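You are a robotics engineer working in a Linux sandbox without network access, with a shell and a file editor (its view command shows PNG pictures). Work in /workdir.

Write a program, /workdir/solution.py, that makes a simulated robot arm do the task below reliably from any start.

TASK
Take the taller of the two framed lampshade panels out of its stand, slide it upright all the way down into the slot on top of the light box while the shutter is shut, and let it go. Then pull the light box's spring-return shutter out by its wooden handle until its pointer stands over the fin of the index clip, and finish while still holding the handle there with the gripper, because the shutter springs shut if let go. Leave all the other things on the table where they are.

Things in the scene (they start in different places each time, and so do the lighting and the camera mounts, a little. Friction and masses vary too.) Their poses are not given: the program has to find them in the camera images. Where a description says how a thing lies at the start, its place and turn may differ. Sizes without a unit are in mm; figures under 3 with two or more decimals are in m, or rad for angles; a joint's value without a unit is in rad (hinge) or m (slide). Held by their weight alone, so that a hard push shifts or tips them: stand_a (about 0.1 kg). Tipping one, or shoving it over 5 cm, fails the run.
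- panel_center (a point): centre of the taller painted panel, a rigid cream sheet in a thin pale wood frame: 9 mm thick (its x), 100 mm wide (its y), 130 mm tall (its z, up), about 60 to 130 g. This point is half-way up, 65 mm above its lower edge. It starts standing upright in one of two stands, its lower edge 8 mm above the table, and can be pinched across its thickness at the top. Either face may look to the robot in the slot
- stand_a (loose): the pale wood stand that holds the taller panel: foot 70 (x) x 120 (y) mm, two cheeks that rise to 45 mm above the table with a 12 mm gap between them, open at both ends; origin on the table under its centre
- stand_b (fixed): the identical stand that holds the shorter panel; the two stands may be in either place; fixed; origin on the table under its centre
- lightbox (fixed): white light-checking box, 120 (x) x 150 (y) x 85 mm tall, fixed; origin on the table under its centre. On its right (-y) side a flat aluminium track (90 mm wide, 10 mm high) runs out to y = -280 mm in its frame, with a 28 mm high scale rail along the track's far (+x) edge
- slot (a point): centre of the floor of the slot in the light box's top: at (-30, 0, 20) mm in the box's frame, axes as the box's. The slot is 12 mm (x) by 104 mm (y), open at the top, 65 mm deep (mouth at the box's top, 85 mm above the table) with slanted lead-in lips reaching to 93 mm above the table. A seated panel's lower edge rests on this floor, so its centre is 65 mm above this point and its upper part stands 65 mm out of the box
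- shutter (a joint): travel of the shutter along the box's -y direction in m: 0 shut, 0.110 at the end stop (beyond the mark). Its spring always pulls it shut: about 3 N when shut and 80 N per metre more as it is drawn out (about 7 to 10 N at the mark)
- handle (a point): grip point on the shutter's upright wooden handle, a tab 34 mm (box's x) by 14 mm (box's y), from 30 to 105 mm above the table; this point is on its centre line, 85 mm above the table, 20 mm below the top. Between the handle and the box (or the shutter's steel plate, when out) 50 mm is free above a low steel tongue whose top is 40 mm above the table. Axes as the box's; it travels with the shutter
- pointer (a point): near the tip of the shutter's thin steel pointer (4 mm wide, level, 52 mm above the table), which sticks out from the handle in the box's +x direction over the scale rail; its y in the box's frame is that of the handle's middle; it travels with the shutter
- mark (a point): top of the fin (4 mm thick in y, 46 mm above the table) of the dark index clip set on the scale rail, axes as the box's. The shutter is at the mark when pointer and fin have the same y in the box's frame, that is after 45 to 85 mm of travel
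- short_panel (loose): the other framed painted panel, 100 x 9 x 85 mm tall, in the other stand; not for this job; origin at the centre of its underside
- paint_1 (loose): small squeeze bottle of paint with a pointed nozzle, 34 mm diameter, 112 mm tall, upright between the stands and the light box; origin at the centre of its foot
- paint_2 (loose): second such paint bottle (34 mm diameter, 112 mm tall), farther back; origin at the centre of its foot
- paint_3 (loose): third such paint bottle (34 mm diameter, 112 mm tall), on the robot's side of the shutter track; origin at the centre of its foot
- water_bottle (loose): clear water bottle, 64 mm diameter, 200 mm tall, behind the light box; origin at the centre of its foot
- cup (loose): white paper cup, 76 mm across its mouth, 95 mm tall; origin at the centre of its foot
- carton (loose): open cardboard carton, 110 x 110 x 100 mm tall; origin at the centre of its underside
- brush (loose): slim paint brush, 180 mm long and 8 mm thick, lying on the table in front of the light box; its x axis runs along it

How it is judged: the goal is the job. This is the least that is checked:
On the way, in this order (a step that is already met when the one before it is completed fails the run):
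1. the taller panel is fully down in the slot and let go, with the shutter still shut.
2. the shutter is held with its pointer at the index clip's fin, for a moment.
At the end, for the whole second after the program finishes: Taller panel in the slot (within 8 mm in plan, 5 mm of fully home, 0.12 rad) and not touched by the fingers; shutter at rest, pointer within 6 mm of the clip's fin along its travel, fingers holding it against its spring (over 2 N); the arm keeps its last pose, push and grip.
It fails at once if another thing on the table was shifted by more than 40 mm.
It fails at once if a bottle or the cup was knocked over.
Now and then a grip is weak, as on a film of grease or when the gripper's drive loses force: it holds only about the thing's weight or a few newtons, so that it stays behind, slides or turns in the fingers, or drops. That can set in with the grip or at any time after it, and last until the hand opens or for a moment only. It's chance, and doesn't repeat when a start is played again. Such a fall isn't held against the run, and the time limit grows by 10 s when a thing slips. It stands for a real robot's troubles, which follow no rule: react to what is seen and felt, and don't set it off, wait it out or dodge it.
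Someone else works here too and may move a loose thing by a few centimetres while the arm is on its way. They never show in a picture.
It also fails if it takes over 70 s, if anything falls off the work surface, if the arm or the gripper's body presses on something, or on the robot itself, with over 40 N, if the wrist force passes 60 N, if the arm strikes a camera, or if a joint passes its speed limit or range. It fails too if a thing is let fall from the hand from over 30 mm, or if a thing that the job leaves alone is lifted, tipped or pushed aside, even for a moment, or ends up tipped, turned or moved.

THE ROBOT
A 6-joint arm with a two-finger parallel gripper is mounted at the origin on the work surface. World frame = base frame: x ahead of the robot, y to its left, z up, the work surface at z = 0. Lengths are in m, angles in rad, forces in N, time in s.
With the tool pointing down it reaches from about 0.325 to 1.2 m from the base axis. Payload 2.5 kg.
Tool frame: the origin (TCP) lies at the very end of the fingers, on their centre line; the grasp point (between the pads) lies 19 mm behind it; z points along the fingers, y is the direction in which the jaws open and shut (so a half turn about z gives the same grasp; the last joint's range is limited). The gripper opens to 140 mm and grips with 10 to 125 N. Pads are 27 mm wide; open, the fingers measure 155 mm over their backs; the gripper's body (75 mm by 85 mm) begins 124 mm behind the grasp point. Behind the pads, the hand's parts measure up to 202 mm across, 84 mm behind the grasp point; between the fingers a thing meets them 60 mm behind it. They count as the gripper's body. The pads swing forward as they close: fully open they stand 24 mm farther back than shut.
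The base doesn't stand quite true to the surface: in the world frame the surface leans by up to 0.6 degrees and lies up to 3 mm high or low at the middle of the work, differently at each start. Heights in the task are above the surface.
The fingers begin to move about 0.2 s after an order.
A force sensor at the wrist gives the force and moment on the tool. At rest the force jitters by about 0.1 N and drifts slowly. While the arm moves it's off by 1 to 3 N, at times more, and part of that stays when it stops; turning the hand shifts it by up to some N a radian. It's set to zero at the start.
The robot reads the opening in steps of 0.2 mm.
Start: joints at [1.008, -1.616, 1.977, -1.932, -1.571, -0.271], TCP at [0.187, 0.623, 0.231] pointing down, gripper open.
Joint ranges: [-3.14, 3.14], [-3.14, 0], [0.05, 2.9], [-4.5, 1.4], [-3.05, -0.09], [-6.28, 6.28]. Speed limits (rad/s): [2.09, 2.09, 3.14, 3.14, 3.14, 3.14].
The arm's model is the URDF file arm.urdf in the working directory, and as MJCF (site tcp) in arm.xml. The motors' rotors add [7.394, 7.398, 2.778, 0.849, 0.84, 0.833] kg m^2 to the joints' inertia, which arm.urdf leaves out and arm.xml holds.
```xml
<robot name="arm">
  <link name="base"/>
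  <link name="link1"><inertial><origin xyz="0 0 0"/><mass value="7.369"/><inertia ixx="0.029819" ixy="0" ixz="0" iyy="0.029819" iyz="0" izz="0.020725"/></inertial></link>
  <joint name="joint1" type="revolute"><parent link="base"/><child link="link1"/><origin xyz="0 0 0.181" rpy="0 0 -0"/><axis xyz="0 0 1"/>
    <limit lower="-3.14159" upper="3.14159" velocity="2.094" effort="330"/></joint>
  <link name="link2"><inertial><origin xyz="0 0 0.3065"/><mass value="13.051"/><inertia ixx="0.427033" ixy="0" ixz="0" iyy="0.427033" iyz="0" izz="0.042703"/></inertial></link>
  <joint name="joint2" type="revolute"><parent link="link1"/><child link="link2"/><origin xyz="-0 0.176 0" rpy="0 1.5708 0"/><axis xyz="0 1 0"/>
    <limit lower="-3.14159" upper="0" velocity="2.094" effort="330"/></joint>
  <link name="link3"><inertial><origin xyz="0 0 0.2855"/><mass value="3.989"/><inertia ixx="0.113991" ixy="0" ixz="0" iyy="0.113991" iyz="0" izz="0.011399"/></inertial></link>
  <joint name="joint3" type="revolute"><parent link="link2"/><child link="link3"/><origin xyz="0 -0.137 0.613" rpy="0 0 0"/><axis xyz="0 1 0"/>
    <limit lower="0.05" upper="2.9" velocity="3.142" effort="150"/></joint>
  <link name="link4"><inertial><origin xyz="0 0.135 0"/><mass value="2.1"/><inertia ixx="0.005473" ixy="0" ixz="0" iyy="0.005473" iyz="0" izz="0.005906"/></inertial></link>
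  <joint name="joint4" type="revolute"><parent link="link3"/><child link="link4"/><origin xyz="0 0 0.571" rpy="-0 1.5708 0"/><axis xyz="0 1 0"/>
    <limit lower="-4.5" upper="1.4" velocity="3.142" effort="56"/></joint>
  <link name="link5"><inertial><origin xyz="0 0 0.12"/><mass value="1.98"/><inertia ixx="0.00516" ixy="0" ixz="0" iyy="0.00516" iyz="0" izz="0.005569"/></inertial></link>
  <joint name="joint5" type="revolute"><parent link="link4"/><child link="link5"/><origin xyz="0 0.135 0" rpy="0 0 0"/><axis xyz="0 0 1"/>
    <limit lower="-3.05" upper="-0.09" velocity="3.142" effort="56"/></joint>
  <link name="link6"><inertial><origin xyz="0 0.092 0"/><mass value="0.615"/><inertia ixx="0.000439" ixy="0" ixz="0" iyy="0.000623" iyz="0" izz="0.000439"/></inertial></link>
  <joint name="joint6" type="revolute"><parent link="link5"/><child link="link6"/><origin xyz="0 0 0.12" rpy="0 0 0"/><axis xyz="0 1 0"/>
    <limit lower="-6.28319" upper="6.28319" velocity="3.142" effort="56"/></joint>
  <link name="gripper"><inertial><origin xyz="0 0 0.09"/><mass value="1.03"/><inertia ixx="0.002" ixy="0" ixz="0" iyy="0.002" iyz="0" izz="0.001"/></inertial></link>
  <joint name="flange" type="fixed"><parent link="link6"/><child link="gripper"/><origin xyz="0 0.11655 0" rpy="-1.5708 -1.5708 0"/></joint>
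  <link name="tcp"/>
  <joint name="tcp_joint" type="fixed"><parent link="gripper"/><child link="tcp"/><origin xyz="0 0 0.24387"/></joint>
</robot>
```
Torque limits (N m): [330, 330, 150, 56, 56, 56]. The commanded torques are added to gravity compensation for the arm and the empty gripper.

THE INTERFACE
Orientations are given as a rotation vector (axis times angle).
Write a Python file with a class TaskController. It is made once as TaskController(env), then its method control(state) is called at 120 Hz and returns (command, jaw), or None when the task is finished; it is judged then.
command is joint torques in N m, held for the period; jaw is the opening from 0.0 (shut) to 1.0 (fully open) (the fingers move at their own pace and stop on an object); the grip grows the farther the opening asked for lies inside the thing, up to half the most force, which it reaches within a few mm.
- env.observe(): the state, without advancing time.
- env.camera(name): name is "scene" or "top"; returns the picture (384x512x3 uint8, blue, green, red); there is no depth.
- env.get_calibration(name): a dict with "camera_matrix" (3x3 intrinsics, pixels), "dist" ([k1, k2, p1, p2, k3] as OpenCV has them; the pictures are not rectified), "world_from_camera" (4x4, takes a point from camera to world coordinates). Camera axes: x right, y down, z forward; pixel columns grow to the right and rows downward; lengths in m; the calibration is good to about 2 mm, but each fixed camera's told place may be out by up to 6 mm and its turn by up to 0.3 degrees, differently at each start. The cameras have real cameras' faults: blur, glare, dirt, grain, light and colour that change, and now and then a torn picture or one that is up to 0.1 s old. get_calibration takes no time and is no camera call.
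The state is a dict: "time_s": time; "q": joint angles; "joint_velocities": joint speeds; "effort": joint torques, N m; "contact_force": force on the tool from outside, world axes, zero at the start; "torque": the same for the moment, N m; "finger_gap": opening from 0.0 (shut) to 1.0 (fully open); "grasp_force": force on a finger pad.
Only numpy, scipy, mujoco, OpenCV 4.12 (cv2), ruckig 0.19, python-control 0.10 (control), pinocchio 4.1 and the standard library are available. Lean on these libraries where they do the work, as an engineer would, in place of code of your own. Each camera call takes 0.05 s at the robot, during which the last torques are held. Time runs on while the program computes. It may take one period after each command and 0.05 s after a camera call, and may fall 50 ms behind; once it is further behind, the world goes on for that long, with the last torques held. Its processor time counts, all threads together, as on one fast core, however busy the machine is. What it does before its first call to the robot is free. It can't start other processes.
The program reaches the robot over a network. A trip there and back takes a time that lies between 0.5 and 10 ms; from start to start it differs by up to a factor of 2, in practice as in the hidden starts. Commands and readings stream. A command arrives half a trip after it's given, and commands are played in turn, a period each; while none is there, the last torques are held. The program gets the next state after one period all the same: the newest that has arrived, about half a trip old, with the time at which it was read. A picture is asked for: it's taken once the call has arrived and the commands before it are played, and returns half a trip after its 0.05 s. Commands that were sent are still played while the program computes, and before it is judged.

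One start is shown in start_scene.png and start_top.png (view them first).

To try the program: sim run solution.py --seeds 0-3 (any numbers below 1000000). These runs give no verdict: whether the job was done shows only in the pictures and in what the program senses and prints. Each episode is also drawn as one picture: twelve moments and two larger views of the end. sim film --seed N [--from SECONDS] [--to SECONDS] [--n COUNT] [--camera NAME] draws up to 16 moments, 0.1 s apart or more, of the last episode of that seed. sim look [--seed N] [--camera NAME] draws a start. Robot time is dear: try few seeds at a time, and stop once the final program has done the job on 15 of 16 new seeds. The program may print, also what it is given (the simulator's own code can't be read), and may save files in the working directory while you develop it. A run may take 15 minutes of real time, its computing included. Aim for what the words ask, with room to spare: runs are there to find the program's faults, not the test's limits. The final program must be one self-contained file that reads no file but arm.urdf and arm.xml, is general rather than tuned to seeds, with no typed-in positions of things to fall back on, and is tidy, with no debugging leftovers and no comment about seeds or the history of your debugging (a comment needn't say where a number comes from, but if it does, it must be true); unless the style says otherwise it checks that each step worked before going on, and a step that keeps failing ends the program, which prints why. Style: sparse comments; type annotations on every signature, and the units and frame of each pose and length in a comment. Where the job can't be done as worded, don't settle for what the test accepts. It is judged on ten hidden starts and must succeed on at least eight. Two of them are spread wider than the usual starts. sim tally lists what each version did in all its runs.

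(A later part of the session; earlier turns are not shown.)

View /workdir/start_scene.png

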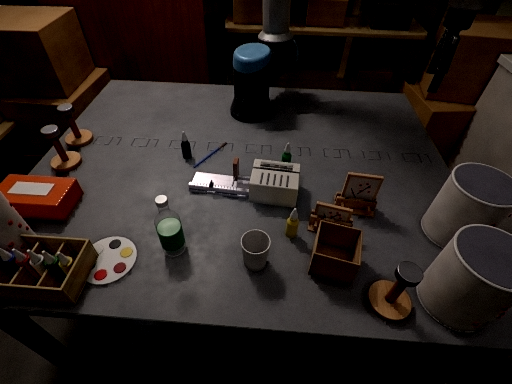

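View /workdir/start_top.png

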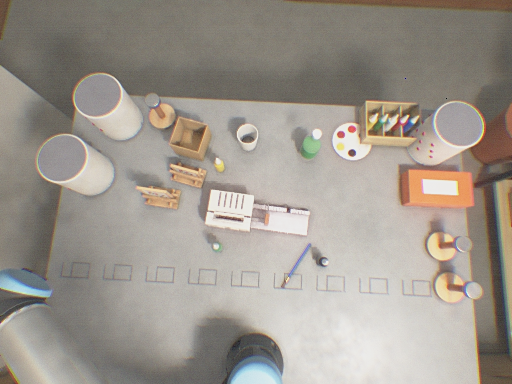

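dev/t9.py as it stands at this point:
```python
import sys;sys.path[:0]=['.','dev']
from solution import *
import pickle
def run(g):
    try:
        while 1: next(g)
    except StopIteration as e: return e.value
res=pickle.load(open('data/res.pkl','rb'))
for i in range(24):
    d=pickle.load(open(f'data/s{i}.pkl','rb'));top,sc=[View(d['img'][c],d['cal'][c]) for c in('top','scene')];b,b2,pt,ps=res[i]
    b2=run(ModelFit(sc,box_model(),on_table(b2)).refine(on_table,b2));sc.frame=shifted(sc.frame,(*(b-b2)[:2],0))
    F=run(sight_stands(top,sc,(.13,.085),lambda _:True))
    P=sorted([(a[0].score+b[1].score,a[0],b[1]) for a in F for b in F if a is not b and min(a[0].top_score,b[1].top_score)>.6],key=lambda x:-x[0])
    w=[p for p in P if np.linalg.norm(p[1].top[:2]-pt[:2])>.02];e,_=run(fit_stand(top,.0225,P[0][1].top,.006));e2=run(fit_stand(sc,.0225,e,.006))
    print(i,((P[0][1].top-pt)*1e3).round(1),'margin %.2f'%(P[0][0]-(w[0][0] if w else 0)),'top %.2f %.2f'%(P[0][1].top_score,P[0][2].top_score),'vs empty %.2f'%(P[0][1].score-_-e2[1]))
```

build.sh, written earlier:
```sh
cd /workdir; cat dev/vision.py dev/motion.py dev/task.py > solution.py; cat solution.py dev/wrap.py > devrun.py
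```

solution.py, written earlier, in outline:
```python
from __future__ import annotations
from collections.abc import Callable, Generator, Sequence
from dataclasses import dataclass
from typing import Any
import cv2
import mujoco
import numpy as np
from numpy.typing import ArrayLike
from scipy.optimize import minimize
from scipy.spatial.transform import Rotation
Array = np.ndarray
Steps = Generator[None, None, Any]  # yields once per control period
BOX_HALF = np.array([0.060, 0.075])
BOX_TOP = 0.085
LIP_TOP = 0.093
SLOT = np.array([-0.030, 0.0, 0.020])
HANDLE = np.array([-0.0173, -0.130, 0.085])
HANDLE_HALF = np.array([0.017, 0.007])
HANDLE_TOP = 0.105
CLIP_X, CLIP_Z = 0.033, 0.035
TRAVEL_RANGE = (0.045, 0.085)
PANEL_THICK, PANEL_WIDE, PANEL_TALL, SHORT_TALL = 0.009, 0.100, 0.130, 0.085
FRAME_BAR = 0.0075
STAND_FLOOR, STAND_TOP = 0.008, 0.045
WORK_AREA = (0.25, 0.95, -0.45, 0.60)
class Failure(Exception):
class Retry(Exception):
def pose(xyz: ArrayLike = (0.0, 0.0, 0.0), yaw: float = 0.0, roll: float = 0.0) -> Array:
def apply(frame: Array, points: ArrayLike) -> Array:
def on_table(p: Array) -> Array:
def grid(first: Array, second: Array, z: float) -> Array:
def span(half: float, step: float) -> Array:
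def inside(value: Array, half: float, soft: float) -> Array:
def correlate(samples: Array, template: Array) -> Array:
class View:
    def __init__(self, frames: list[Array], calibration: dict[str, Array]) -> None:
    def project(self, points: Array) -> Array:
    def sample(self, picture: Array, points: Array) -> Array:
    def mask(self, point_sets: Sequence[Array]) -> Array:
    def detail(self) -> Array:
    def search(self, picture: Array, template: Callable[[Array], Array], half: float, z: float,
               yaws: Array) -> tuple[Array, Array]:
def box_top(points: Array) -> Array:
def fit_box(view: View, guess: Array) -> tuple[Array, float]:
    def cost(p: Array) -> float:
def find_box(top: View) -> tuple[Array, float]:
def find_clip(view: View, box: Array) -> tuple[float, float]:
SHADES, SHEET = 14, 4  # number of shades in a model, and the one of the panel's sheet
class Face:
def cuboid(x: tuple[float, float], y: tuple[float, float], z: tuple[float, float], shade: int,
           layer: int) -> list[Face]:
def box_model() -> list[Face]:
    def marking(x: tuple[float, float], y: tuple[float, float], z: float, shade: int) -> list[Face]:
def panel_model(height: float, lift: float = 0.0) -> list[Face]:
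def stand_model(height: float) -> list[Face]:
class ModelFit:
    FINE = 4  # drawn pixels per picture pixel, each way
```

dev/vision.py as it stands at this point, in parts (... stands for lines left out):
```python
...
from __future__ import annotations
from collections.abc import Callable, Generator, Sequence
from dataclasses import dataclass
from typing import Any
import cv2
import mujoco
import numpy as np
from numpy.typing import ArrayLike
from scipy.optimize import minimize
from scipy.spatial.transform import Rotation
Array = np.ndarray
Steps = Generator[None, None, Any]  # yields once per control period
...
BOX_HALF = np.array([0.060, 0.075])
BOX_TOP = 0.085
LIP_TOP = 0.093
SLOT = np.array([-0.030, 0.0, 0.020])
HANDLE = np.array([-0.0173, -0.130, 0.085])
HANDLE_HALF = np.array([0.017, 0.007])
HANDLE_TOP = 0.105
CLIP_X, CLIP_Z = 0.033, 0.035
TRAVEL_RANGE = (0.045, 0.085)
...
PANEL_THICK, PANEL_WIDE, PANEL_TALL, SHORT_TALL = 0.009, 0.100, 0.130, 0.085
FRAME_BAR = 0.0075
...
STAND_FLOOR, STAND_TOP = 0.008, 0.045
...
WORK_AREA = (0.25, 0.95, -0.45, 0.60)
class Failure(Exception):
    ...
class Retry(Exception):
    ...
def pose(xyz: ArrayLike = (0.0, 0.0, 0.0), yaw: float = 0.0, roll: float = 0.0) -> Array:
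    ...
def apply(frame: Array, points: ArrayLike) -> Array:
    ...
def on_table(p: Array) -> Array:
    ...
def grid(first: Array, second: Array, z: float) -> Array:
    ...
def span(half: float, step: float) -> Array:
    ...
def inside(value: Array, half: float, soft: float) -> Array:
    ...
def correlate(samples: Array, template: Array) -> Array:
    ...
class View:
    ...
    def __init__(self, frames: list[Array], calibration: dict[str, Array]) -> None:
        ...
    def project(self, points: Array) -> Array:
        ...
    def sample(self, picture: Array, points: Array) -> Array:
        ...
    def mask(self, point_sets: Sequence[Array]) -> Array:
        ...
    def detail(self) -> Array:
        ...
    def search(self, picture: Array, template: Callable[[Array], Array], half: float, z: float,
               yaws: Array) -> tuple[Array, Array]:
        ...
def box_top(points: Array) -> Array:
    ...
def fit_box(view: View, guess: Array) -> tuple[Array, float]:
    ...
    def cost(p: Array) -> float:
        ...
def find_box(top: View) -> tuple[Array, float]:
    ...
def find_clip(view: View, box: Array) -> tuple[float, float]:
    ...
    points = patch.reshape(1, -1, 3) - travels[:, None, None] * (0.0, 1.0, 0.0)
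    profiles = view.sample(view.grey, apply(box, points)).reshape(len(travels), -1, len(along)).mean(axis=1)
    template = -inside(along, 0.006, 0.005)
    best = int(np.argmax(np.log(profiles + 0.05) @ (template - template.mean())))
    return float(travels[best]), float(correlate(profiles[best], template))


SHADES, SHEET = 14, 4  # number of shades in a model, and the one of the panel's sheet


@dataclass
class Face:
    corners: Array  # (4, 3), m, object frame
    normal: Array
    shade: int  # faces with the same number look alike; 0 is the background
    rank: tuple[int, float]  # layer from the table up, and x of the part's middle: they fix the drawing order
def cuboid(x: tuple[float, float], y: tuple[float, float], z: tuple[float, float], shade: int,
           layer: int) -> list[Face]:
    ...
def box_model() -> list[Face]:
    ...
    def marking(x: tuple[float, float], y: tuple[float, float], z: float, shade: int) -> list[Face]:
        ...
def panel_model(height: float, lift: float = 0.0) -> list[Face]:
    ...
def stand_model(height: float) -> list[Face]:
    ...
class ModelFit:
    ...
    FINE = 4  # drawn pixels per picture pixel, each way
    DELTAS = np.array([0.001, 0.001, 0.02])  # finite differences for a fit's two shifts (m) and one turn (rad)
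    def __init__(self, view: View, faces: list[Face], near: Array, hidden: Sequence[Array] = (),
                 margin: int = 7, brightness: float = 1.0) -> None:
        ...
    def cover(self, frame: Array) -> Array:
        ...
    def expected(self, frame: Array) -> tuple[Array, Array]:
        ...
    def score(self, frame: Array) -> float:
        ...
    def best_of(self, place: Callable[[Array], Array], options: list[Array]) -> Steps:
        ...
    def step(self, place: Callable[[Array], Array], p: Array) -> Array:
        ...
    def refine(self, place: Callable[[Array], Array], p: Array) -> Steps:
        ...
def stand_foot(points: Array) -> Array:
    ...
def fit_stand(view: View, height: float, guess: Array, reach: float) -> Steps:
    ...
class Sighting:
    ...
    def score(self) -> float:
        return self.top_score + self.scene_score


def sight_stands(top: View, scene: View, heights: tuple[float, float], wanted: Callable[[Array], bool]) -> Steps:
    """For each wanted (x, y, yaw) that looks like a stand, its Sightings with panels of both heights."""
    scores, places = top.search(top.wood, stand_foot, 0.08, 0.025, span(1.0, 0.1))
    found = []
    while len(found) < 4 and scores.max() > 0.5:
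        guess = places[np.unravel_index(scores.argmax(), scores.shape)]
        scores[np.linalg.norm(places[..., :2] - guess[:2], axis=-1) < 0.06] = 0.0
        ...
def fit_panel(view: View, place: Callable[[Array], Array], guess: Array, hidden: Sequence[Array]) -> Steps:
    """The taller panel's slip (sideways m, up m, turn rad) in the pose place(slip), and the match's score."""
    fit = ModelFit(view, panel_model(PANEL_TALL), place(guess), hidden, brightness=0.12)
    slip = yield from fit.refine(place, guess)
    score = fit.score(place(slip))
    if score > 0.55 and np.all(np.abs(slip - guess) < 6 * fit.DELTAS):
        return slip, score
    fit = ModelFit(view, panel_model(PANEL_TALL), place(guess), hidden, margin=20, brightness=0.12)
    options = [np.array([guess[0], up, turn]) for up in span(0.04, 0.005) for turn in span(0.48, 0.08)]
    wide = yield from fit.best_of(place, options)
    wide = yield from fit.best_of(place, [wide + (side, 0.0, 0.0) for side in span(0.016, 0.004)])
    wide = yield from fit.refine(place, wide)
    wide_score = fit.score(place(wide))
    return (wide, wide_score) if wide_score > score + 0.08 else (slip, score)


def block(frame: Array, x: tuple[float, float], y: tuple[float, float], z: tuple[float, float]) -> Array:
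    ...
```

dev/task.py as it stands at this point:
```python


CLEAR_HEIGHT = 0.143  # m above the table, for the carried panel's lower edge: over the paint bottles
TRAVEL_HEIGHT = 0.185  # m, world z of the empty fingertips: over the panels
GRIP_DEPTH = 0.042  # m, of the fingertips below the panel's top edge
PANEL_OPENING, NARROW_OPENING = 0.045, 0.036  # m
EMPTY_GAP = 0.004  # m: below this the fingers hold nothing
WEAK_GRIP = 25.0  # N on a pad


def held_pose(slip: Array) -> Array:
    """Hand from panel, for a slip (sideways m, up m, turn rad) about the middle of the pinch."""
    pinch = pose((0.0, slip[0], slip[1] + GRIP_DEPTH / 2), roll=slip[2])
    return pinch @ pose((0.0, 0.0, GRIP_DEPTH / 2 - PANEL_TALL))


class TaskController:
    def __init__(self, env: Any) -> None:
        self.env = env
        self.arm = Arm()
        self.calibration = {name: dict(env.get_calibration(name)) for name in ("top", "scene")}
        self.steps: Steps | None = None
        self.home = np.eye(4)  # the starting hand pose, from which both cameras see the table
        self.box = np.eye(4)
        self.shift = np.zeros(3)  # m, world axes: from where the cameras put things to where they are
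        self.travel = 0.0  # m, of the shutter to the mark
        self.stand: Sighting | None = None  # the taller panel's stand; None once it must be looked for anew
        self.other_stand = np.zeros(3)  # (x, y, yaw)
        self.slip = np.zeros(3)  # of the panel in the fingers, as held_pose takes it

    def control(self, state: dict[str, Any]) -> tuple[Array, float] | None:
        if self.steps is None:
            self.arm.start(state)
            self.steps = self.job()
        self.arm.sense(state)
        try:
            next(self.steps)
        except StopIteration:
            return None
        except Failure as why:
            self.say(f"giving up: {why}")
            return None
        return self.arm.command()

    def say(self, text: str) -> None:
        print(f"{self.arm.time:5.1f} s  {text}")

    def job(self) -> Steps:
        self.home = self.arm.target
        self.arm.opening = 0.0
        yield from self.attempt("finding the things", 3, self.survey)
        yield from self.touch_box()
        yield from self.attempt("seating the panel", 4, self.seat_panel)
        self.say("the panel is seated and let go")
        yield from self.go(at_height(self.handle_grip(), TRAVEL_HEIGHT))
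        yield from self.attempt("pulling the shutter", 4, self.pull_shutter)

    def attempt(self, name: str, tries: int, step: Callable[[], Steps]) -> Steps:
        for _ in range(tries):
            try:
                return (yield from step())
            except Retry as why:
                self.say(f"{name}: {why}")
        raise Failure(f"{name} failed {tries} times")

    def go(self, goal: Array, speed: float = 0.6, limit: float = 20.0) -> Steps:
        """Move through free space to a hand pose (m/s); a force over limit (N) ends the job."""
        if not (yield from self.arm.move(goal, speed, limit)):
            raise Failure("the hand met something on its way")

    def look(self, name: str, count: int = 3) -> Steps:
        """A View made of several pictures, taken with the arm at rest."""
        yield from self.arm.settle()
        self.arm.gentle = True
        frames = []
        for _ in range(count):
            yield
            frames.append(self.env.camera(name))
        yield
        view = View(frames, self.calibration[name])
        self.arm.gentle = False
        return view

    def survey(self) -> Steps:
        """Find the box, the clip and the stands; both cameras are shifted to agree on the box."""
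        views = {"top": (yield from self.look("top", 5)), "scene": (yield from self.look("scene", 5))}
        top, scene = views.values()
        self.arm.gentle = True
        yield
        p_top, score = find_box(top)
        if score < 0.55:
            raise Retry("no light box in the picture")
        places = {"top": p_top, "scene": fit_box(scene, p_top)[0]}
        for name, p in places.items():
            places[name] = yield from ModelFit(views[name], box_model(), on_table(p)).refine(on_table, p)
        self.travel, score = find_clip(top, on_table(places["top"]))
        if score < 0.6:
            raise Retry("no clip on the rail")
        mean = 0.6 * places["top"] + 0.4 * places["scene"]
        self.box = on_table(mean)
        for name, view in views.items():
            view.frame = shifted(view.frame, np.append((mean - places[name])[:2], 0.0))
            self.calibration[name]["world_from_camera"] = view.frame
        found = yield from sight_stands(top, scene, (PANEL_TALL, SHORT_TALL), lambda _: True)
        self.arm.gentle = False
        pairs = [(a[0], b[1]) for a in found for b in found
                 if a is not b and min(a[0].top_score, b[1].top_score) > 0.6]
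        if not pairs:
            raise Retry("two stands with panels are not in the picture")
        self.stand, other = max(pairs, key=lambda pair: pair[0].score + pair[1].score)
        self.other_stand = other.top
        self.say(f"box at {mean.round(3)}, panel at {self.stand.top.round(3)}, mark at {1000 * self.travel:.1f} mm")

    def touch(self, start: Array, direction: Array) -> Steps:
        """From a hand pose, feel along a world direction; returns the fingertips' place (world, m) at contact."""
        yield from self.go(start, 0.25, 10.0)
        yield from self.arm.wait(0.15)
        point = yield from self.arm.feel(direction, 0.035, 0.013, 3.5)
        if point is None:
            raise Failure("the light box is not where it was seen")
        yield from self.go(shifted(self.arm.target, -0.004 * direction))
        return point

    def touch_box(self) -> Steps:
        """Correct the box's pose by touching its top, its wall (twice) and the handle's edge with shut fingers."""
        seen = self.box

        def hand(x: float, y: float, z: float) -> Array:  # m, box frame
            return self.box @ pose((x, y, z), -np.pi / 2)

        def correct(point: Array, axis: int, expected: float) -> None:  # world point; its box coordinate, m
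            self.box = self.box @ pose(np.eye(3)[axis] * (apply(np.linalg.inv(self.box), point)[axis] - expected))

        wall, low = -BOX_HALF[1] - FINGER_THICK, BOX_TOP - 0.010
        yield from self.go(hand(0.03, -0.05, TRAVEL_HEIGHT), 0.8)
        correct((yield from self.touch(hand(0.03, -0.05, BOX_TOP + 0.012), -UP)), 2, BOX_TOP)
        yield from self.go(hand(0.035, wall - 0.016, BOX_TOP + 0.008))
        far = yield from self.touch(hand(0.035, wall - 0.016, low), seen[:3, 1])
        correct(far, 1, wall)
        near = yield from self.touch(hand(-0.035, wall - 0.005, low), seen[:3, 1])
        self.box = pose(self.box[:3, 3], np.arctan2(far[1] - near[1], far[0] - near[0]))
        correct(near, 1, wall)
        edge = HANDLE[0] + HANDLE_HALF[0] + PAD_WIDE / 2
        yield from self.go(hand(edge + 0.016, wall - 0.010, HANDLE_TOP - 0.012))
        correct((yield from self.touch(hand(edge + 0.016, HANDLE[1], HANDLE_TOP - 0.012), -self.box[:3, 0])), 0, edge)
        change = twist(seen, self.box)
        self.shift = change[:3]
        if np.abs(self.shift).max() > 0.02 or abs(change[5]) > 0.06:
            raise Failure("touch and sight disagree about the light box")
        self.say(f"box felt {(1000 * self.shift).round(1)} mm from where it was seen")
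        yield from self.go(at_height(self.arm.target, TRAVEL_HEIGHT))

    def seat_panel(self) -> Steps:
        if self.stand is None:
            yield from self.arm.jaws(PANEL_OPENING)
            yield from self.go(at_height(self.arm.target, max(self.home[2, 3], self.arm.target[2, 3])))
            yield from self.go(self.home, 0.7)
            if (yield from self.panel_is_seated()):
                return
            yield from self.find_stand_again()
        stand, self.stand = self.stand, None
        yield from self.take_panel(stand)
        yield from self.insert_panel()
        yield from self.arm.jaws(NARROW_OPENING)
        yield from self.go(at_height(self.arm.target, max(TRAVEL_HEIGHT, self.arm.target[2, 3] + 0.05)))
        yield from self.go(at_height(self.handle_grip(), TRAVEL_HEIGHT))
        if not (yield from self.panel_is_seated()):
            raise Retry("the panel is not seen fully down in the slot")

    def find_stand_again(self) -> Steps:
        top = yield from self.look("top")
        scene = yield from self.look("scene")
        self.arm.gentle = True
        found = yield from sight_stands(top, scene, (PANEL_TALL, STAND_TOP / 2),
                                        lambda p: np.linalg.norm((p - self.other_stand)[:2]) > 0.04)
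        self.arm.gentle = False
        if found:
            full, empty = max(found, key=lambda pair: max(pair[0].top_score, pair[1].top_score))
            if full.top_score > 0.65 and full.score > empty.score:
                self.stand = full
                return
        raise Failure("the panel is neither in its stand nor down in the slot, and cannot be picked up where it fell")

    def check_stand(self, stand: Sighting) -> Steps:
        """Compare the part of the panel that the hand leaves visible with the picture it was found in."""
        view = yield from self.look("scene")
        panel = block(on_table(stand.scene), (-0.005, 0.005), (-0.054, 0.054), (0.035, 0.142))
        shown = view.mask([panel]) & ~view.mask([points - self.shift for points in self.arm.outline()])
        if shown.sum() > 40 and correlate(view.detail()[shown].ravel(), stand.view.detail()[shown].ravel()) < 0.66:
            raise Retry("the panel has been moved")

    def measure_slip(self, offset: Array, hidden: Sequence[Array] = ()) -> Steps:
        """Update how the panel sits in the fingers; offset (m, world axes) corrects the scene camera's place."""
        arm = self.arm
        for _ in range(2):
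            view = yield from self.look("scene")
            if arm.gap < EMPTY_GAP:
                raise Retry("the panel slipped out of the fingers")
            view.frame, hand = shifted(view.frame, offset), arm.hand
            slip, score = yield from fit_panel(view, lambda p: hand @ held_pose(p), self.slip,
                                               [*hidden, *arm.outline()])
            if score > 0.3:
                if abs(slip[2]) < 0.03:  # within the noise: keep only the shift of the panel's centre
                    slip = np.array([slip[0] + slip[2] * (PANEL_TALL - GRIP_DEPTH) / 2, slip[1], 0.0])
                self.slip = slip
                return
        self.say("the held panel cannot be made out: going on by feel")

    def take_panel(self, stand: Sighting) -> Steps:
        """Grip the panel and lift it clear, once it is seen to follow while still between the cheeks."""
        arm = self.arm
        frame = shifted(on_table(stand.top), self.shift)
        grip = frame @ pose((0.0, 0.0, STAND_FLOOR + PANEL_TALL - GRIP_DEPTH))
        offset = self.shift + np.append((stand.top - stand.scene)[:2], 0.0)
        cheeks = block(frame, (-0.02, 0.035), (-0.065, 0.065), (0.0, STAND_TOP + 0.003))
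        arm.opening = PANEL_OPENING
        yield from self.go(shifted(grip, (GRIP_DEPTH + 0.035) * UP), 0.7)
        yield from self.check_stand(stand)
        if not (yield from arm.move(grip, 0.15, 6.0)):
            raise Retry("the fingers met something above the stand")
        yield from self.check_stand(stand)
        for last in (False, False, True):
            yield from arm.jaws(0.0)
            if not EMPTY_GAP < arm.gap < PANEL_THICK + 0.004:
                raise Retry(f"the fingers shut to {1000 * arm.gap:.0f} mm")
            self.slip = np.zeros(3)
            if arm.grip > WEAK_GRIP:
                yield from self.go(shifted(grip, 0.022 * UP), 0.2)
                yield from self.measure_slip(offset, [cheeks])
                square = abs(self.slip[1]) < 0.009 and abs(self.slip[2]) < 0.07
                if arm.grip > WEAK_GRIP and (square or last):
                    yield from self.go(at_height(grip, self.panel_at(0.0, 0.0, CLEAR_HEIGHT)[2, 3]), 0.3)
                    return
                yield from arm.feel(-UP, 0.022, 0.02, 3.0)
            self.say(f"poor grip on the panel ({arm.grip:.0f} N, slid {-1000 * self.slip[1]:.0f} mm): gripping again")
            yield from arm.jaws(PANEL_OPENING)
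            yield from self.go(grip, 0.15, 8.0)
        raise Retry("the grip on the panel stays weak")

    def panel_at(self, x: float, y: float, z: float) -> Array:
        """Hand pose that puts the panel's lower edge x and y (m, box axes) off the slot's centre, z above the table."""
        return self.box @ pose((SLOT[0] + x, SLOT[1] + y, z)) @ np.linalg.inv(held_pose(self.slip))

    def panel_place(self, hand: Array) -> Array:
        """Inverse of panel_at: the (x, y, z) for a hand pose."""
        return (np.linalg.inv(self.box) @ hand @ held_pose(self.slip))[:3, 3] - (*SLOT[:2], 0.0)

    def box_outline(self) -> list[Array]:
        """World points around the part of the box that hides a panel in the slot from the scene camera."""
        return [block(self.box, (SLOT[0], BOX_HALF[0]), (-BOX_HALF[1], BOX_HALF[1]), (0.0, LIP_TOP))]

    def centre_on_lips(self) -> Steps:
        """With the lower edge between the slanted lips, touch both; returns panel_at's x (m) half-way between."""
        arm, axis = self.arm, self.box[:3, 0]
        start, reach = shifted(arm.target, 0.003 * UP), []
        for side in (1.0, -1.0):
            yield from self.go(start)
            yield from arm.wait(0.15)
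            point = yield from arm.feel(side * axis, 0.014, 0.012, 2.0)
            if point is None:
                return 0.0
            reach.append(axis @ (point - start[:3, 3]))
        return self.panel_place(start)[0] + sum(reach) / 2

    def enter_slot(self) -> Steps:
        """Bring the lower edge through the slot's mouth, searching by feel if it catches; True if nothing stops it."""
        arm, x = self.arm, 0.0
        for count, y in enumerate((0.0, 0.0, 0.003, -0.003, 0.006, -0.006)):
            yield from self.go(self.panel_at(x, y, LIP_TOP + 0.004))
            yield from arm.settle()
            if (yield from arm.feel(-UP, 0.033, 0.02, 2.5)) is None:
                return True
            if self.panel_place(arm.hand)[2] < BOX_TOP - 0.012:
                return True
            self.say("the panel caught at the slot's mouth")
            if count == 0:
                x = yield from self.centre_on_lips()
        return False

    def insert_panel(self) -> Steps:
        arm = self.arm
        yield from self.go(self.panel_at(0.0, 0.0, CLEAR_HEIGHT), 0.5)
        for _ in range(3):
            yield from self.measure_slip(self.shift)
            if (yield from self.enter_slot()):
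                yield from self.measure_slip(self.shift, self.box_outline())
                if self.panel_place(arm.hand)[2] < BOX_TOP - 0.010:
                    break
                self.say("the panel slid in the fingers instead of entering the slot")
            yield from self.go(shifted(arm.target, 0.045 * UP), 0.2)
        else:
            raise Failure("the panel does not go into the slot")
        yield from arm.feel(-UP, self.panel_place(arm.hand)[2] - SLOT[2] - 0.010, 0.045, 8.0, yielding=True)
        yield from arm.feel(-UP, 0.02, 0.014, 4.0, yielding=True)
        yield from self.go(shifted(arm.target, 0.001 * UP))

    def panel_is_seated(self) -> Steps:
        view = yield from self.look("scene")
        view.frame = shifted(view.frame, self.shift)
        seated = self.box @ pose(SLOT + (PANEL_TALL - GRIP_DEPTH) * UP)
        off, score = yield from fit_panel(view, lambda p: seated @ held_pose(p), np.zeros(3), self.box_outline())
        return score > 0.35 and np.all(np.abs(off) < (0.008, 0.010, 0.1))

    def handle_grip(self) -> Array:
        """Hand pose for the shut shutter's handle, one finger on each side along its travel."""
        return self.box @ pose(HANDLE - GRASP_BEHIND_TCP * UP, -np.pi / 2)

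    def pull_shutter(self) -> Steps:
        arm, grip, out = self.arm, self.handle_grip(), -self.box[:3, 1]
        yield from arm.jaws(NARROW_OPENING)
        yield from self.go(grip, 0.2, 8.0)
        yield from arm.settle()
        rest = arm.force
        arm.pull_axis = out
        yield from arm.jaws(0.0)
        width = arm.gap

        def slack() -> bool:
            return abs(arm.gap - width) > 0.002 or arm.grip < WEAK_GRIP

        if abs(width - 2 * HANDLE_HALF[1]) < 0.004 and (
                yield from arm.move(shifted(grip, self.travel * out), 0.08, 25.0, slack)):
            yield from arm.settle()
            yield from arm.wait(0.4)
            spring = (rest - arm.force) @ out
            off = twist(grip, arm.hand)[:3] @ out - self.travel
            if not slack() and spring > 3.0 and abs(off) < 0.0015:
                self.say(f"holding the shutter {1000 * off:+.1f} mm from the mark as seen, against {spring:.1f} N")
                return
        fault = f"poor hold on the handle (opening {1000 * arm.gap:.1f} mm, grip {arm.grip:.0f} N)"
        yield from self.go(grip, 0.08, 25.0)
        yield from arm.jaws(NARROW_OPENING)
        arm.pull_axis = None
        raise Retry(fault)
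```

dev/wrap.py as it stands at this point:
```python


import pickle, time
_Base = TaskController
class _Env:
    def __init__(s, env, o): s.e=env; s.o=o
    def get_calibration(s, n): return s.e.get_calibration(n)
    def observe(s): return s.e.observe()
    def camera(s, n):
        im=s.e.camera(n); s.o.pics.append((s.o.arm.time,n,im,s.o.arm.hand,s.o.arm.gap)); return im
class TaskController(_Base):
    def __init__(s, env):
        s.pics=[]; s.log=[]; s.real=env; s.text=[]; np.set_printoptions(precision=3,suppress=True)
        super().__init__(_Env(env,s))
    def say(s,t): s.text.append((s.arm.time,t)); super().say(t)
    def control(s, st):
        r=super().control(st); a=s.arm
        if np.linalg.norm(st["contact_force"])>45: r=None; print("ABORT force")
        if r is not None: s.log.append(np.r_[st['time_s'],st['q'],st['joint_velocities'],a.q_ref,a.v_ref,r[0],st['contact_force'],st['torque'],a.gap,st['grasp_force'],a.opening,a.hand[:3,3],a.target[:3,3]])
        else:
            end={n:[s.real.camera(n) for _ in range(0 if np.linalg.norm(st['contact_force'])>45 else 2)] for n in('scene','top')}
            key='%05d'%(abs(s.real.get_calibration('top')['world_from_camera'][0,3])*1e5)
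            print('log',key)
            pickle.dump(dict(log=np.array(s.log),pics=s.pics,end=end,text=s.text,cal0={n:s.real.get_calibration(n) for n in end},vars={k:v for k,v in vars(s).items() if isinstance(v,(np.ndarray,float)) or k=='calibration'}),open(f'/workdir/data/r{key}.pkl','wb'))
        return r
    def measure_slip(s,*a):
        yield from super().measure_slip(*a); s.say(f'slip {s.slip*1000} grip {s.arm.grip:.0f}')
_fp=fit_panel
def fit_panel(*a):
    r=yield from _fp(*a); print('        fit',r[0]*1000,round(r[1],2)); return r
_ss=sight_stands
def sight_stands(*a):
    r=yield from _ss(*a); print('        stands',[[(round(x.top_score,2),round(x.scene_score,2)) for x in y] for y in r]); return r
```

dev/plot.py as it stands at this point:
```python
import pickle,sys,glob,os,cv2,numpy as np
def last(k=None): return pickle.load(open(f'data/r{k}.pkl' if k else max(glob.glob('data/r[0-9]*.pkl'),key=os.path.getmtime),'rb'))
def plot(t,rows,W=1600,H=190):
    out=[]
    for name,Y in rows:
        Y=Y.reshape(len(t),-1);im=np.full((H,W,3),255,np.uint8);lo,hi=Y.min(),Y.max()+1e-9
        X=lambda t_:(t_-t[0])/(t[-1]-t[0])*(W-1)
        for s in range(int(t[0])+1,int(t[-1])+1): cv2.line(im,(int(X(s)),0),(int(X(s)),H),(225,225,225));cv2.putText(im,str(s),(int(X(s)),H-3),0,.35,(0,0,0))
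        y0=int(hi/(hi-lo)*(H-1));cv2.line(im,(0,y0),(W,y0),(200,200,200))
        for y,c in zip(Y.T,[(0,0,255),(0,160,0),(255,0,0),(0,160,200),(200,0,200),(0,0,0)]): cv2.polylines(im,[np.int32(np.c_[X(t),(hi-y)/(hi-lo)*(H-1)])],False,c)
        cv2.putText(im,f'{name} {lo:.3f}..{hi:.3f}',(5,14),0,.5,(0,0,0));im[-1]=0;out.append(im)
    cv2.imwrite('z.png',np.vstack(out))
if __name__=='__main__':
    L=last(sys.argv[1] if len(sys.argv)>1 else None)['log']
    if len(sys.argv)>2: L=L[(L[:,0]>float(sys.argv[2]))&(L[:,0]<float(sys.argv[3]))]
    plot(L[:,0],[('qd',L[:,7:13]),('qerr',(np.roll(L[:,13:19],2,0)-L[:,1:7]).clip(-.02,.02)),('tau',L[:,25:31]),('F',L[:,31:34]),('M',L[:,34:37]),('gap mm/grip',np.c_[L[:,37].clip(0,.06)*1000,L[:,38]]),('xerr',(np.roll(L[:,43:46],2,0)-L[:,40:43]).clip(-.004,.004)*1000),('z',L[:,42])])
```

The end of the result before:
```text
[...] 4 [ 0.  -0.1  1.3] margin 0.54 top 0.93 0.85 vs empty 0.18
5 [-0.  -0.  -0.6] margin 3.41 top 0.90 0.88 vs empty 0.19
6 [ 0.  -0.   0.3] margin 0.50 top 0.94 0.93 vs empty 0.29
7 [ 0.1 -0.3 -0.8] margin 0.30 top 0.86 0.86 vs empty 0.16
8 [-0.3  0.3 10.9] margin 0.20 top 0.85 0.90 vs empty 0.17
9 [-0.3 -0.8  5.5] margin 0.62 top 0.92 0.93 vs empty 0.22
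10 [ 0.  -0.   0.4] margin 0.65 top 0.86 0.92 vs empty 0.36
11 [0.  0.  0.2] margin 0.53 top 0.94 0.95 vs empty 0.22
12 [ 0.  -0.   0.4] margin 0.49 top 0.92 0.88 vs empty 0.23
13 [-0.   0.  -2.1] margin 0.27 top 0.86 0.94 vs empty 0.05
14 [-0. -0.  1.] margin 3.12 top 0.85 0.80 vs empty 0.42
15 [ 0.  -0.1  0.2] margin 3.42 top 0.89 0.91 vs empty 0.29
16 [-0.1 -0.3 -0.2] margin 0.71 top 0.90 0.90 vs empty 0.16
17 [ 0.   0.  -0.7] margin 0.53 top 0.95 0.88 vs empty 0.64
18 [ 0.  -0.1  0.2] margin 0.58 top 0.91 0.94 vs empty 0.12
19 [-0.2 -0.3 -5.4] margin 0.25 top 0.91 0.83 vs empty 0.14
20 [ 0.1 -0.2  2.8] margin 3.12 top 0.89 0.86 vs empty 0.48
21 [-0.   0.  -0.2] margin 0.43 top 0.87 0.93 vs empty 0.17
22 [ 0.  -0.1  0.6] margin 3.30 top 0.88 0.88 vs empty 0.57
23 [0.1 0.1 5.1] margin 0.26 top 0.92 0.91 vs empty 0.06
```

```bash
cd /workdir; python - <<'E'
s=open('dev/vision.py').read()
s=s.replace('''        return self.top_score + self.scene_score
''','''        return self.top_score + self.scene_score

    @property
    def crown(self) -> float:
        """How well the scene picture shows the part of the taller panel that the shorter one lacks."""
        frame = on_table(self.scene)
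        lower = block(frame, (-0.006, 0.006), (-0.08, 0.08), (-0.03, STAND_FLOOR + SHORT_TALL + 0.005))
        fit = ModelFit(self.view, panel_model(PANEL_TALL, STAND_FLOOR), frame, [lower])
        return max(fit.score(frame @ pose((x, 0.0, 0.0))) for x in span(0.003, 0.003))
''')
open('dev/vision.py','w').write(s)
s=open('dev/task.py').read()
s=s.replace("""        self.stand, other = max(pairs, key=lambda pair: pair[0].score + pair[1].score)
""","""        self.stand, other = max(pairs, key=lambda pair: pair[0].score + pair[1].score + pair[0].crown / 2)
""").replace("full.score > empty.score:","full.score + full.crown / 2 > empty.score + 0.05:")
a="        self.arm.gentle = False\n        pairs";s=s.replace(a,"        pairs").replace("        self.other_stand = other.top\n","        self.other_stand = other.top\n        self.arm.gentle = False\n")
s=s.replace("""        self.arm.gentle = False
        if found:""","        if found:").replace("                self.stand = full\n","                self.stand, self.arm.gentle = full, False\n")
open('dev/task.py','w').write(s)
s=open('dev/t9.py').read()
s=s.replace("'vs empty","'crown %.2f'%P[0][1].crown,[round(a[0].crown,2) for a in F if a[1] is P[0][2]],'vs empty")
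open('dev/t9.py','w').write(s)
E
sed -i 's/round(x.scene_score,2))/round(x.scene_score,2),round(x.crown,2))/' dev/wrap.py; sh dev/build.sh; OMP_NUM_THREADS=1 python dev/t9.py | cut -d']' -f2-
cat devrun.py - > t.py <<'E'
_T=TaskController
class TaskController(_T):
    n=0;m=0;e=0
    def take_panel(s,stand):
        s.n+=1
        if s.n==1:
            import copy
            d=np.array([.018,-.015,0]);stand=copy.copy(stand);old=stand.view.project(np.r_[stand.scene[:2],.09]);stand.top=stand.top+d;stand.scene=stand.scene+d
            u=stand.view.project(np.r_[stand.scene[:2],.09])-old;stand.view.tone=np.roll(stand.view.tone,np.round(u[::-1]).astype(int),(0,1))
        yield from super().take_panel(stand)
    def enter_slot(s):
        s.e+=1;B=s.box
        if s.e==1: s.box=B@pose((-.003,.004,0))
        r=yield from super().enter_slot();s.box=B;s.say(f'entered {r} {s.panel_place(s.arm.hand)*1000}');return r
    def control(s,st):
        r=super().control(st)
        if r is not None and s.arm.pull_axis is not None and s.m<30 and twist(s.handle_grip(),s.arm.hand)[:3]@s.arm.pull_axis>.02:
            s.m+=1;return r[0],.018/.14
        return r
E
mkdir -p data/b2; mv data/r[0-9]* data/b2; sim run t.py --seeds 14,26 | grep -v -e drawn -e printed | sed 's/peaks.*limit)://'
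```

```text
 margin 0.47 top 0.93 0.91 crown 0.47 [0.09] vs empty 0.51
 margin 0.97 top 0.77 0.92 crown 0.84 [0.02] vs empty 0.50
 margin 3.34 top 0.87 0.85 crown 0.88 [-0.05] vs empty 0.38
 margin 0.62 top 0.92 0.95 crown 0.87 [-0.09] vs empty 0.26
 margin 0.54 top 0.93 0.85 crown 0.84 [-0.04] vs empty 0.18
 margin 3.41 top 0.90 0.88 crown 0.84 [0.04] vs empty 0.19
 margin 0.50 top 0.94 0.93 crown 0.76 [0.1] vs empty 0.29
 margin 0.30 top 0.86 0.86 crown 0.20 [0.11] vs empty 0.16
 margin 0.20 top 0.85 0.90 crown 0.65 [0.16] vs empty 0.17
 margin 0.62 top 0.92 0.93 crown 0.89 [0.07] vs empty 0.22
 margin 0.65 top 0.86 0.92 crown 0.92 [0.02] vs empty 0.36
 margin 0.53 top 0.94 0.95 crown 0.51 [0.09] vs empty 0.22
 margin 0.49 top 0.92 0.88 crown 0.85 [-0.05] vs empty 0.23
 margin 0.27 top 0.86 0.94 crown 0.84 [0.12] vs empty 0.05
 margin 3.12 top 0.85 0.80 crown 0.64 [-0.02] vs empty 0.42
 margin 3.42 top 0.89 0.91 crown 0.84 [-0.28] vs empty 0.29
 margin 0.71 top 0.90 0.90 crown 0.89 [-0.06] vs empty 0.16
 margin 0.53 top 0.95 0.88 crown 0.86 [0.05] vs empty 0.64
 margin 0.58 top 0.91 0.94 crown 0.89 [-0.02] vs empty 0.12
 margin 0.25 top 0.91 0.83 crown 0.40 [0.02] vs empty 0.14
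 margin 3.12 top 0.89 0.86 crown 0.72 [0.06] vs empty 0.48
 margin 0.43 top 0.87 0.93 crown 0.77 [-0.09] vs empty 0.17
 margin 3.30 top 0.88 0.88 crown 0.72 [-0.0] vs empty 0.57
 margin 0.26 top 0.92 0.91 crown 0.36 [0.08] vs empty 0.06
seed 14: ran (56.33 s, 0.1 s of it while the program computed)
   {'wrist_N': 12.47, 'joint_speed': 0.71}
            stands [[(0.54, 0.68, -0.04), (0.81, 0.8, -0.05)], [(0.87, 0.65, 0.65), (0.46, 0.52, 0.62)], [(0.34, 0.0, -0.17), (0.52, 0.49, -0.12)], [(0.58, 0.24, 0.18), (0.59, 0.17, 0.17)]]
      2.7 s  box at [ 0.584 -0.059  0.147], panel at [0.593 0.316 0.126], mark at 63.5 mm
     13.3 s  box felt [ 1.4 -4.3  0.6] mm from where it was seen
     16.5 s  seating the panel: the panel has been moved
            fit [  1.165 -28.436 -31.314] 0.08
            stands [[(0.87, 0.64, 0.64), (0.55, 0.48, 0.3)], [(0.59, 0.24, 0.18), (0.6, 0.12, 0.16)], [(0.38, 0.0, -0.09), (0.52, 0.58, -0.01)]]
            fit [ 0.263 -2.175  3.193] 0.67
     27.7 s  slip [ 0.403 -2.175  0.   ] grip 61
            fit [ 0.602 -2.43   6.439] 0.71
     30.7 s  slip [ 0.886 -2.43   0.   ] grip 61
     32.2 s  the panel caught at the slot's mouth
     35.6 s  the panel caught at the slot's mouth
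     36.9 s  the panel caught at the slot's mouth
     39.1 s  entered True [-1.134  1.042 63.645]
            fit [ 1.126 -3.42  10.342] 0.73
     39.5 s  slip [ 1.581 -3.42   0.   ] grip 61
            fit [1.81  0.648 7.181] 0.55
     45.4 s  the panel is seated and let go
     50.7 s  pulling the shutter: poor hold on the handle (opening 17.4 mm, grip 3 N)
     54.8 s  holding the shutter +0.1 mm from the mark as seen, against 8.2 N
    log 33424
seed 26: ran (59.81 s, 0.09 s of it while the program computed)
   {'wrist_N': 12.34, 'joint_speed': 0.67}
            stands [[(0.75, 0.67, 0.07), (0.86, 0.83, 0.06)], [(0.97, 0.84, 0.89), (0.87, 0.76, 0.87)], [(0.39, 0.0, -0.17), (0.5, 0.46, -0.21)], [(0.62, 0.27, 0.01), (0.69, 0.28, 0.03)]]
      2.7 s  box at [0.63  0.026 0.082], panel at [0.532 0.229 0.178], mark at 61.5 mm
     13.3 s  box felt [ 3.6 -2.1 -2.2] mm from where it was seen
     16.6 s  seating the panel: the panel has been moved
            fit [-21.744 -41.43  -26.236] 0.87
            stands [[(0.96, 0.84, 0.89), (0.78, 0.75, 0.84)], [(0.4, 0.0, -0.16), (0.59, 0.45, -0.01)], [(0.62, 0.32, 0.11), (0.73, 0.21, 0.1)], [(0.5, -0.14, 0.25), (0.69, -0.08, 0.35)]]
            fit [  1.052 -26.325   1.266] 0.89
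     28.9 s  slip [  1.108 -26.325   0.   ] grip 2
     30.1 s  poor grip on the panel (2 N, slid 26 mm): gripping again
            fit [  1.726  -4.538 -13.029] 0.87
     32.8 s  slip [ 1.152 -4.538  0.   ] grip 61
            fit [ 3.106 -2.345 -1.005] 0.71
     35.4 s  slip [ 3.062 -2.345  0.   ] grip 61
     37.0 s  the panel caught at the slot's mouth
     40.3 s  the panel caught at the slot's mouth
     41.6 s  the panel caught at the slot's mouth
     43.9 s  entered True [-0.874  1.025 63.676]
            fit [ 3.094 -2.561 -2.526] 0.66
     44.2 s  slip [ 2.982 -2.561  0.   ] grip 61
            fit [ 0.89  -0.905  0.837] 0.85
     49.7 s  the panel is seated and let go
     55.0 s  pulling the shutter: poor hold on the handle (opening 17.4 mm, grip 3 N)
     58.3 s  holding the shutter +0.1 mm from the mark as seen, against 8.2 N
    log 34722
2 run
```

```bash
cd /workdir; python - <<'E'
s=open('dev/task.py').read()
a=s.index("        seated = self.box @ pose(SLOT +");b=s.index("    def handle_grip")
s=s[:a]+'''
        def place(p: Array) -> Array:  # off its seat: sideways m, up m, turn rad
            return self.box @ pose(SLOT + (PANEL_TALL - GRIP_DEPTH) * UP) @ held_pose(p)

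        fit = ModelFit(view, panel_model(PANEL_TALL), place(np.zeros(3)), self.box_outline(), brightness=HUE_FIRST)
        off = yield from fit.refine(place, np.zeros(3))
        return fit.score(place(off)) > 0.3 and np.all(np.abs(off) < (0.008, 0.008, 0.1))

'''+s[b:]
open('dev/task.py','w').write(s)
s=open('dev/vision.py').read()
s=s.replace("brightness=0.12","brightness=HUE_FIRST").replace("panel's sheet\n","panel's sheet\nHUE_FIRST = 0.12  # weight of brightness when fitting a panel, whose background may be light or dark\n")
open('dev/vision.py','w').write(s)
E
sh dev/build.sh; cat devrun.py - > t.py <<'E'
_T=TaskController
class TaskController(_T):
    def enter_slot(self):
        r=yield from super().enter_slot()
        arm = self.arm; t = arm.target; o = []
        for ax in (0, 1):
            for sg in (1, -1):
                yield from arm.wait(.15)
                h = yield from arm.feel(sg * self.box[:3, ax], 0.006, 0.007, 1.5)
                o.append(self.panel_place(shifted(arm.hand,h-arm.hand[:3,3]))[ax] * 1000 if h is not None else np.nan)
                yield from arm.move(t)
        self.say(f"walls {np.array(o)} centre {np.reshape(o,(2,2)).mean(1)}")
        return r
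E
sim run t.py --seeds 27-29 | grep -v -e drawn -e printed -e stands -e ' fit' | sed 's/peaks.*limit)://'
cat > dev/ptr.py <<'E'
import sys;sys.path[:0]=['.','dev']
from plot import *
from solution import *
T=[]
for fn in sorted(glob.glob('data/r[0-9]*.pkl')+glob.glob('data/b2/r*.pkl')):
    d=pickle.load(open(fn,'rb'))
    if 'holding' not in d['text'][-1][1]: continue
    B=d['vars']['box'];v=View(d['end']['scene'],d['vars']['calibration']['scene']);v.frame=shifted(v.frame,d['vars']['shift']);y=HANDLE[1]-d['vars']['travel']
    G=grid(np.arange(-.01,.075,.00025),y+span(.03,.00025),.049);im=v.sample(v.tone,apply(B,G));im=((im-im.min())/np.ptp(im)*255).astype(np.uint8)
    for k in(-6,0,6):
        for r in(0,im.shape[0]-15): cv2.line(im,(120+4*k,r),(120+4*k,r+15),(0,0,255))
    cv2.putText(im,fn[-9:-4],(3,30),0,.5,(0,255,255));T.append(im)
T+=[0*T[0]]*(-len(T)%8);cv2.imwrite('y.png',np.vstack([np.hstack(T[i:i+8]) for i in range(0,len(T),8)]))
E
python dev/ptr.py
```

View /workdir/y.png

```text
seed 27: ran (41.18 s, 0.1 s of it while the program computed)
   {'wrist_N': 9.45, 'joint_speed': 0.7}
      2.7 s  box at [ 0.606 -0.02  -0.071], panel at [ 0.492  0.373 -0.013], mark at 53.5 mm
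     13.9 s  box felt [-4.8  0.5  2.1] mm from where it was seen
     20.2 s  slip [-0.491  1.685  0.   ] grip 61
     23.2 s  slip [0.07 0.08 0.  ] grip 61
     29.2 s  walls [ 1.33  -2.154  1.574 -2.865] centre [-0.412 -0.645]
     29.7 s  slip [0.41  0.671 0.   ] grip 61
     35.1 s  the panel is seated and let go
     39.6 s  holding the shutter +0.2 mm from the mark as seen, against 7.5 N
    log 31181
seed 28: ran (41.1 s, 0.12 s of it while the program computed)
   {'wrist_N': 11.32, 'joint_speed': 0.7}
      2.9 s  box at [ 0.64  -0.052 -0.183], panel at [ 0.49   0.381 -0.287], mark at 71.8 mm
     13.2 s  box felt [ 1.2 -5.5  3.3] mm from where it was seen
     19.5 s  slip [ 0.235 -1.377  0.   ] grip 61
     22.6 s  slip [ 2.295 -0.606  0.   ] grip 61
     28.7 s  walls [ 1.173 -2.415  2.075 -2.368] centre [-0.621 -0.147]
     29.2 s  slip [ 2.688 -0.959  0.   ] grip 61
     34.6 s  the panel is seated and let go
     39.6 s  holding the shutter +0.2 mm from the mark as seen, against 9.1 N
    log 33369
seed 29: ran (47.24 s, 0.1 s of it while the program computed)
   {'wrist_N': 15.43, 'joint_speed': 0.74}
      2.5 s  box at [ 0.515 -0.056 -0.095], panel at [0.608 0.245 0.393], mark at 85.5 mm
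     13.7 s  box felt [-1.8  0.8  2.2] mm from where it was seen
     20.8 s  slip [ -2.438 -12.778 -41.892] grip 8
     22.0 s  poor grip on the panel (8 N, slid 13 mm): gripping again
     24.8 s  slip [ -2.17   -1.527 -34.591] grip 61
     27.6 s  slip [-0.458 -3.169  0.   ] grip 61
     33.7 s  walls [ 1.601 -2.125  3.153 -1.305] centre [-0.262  0.924]
     34.2 s  slip [-0.544 -4.683  0.   ] grip 61
     39.6 s  the panel is seated and let go
     45.7 s  holding the shutter +0.1 mm from the mark as seen, against 9.8 N
    log 34415
3 run
```

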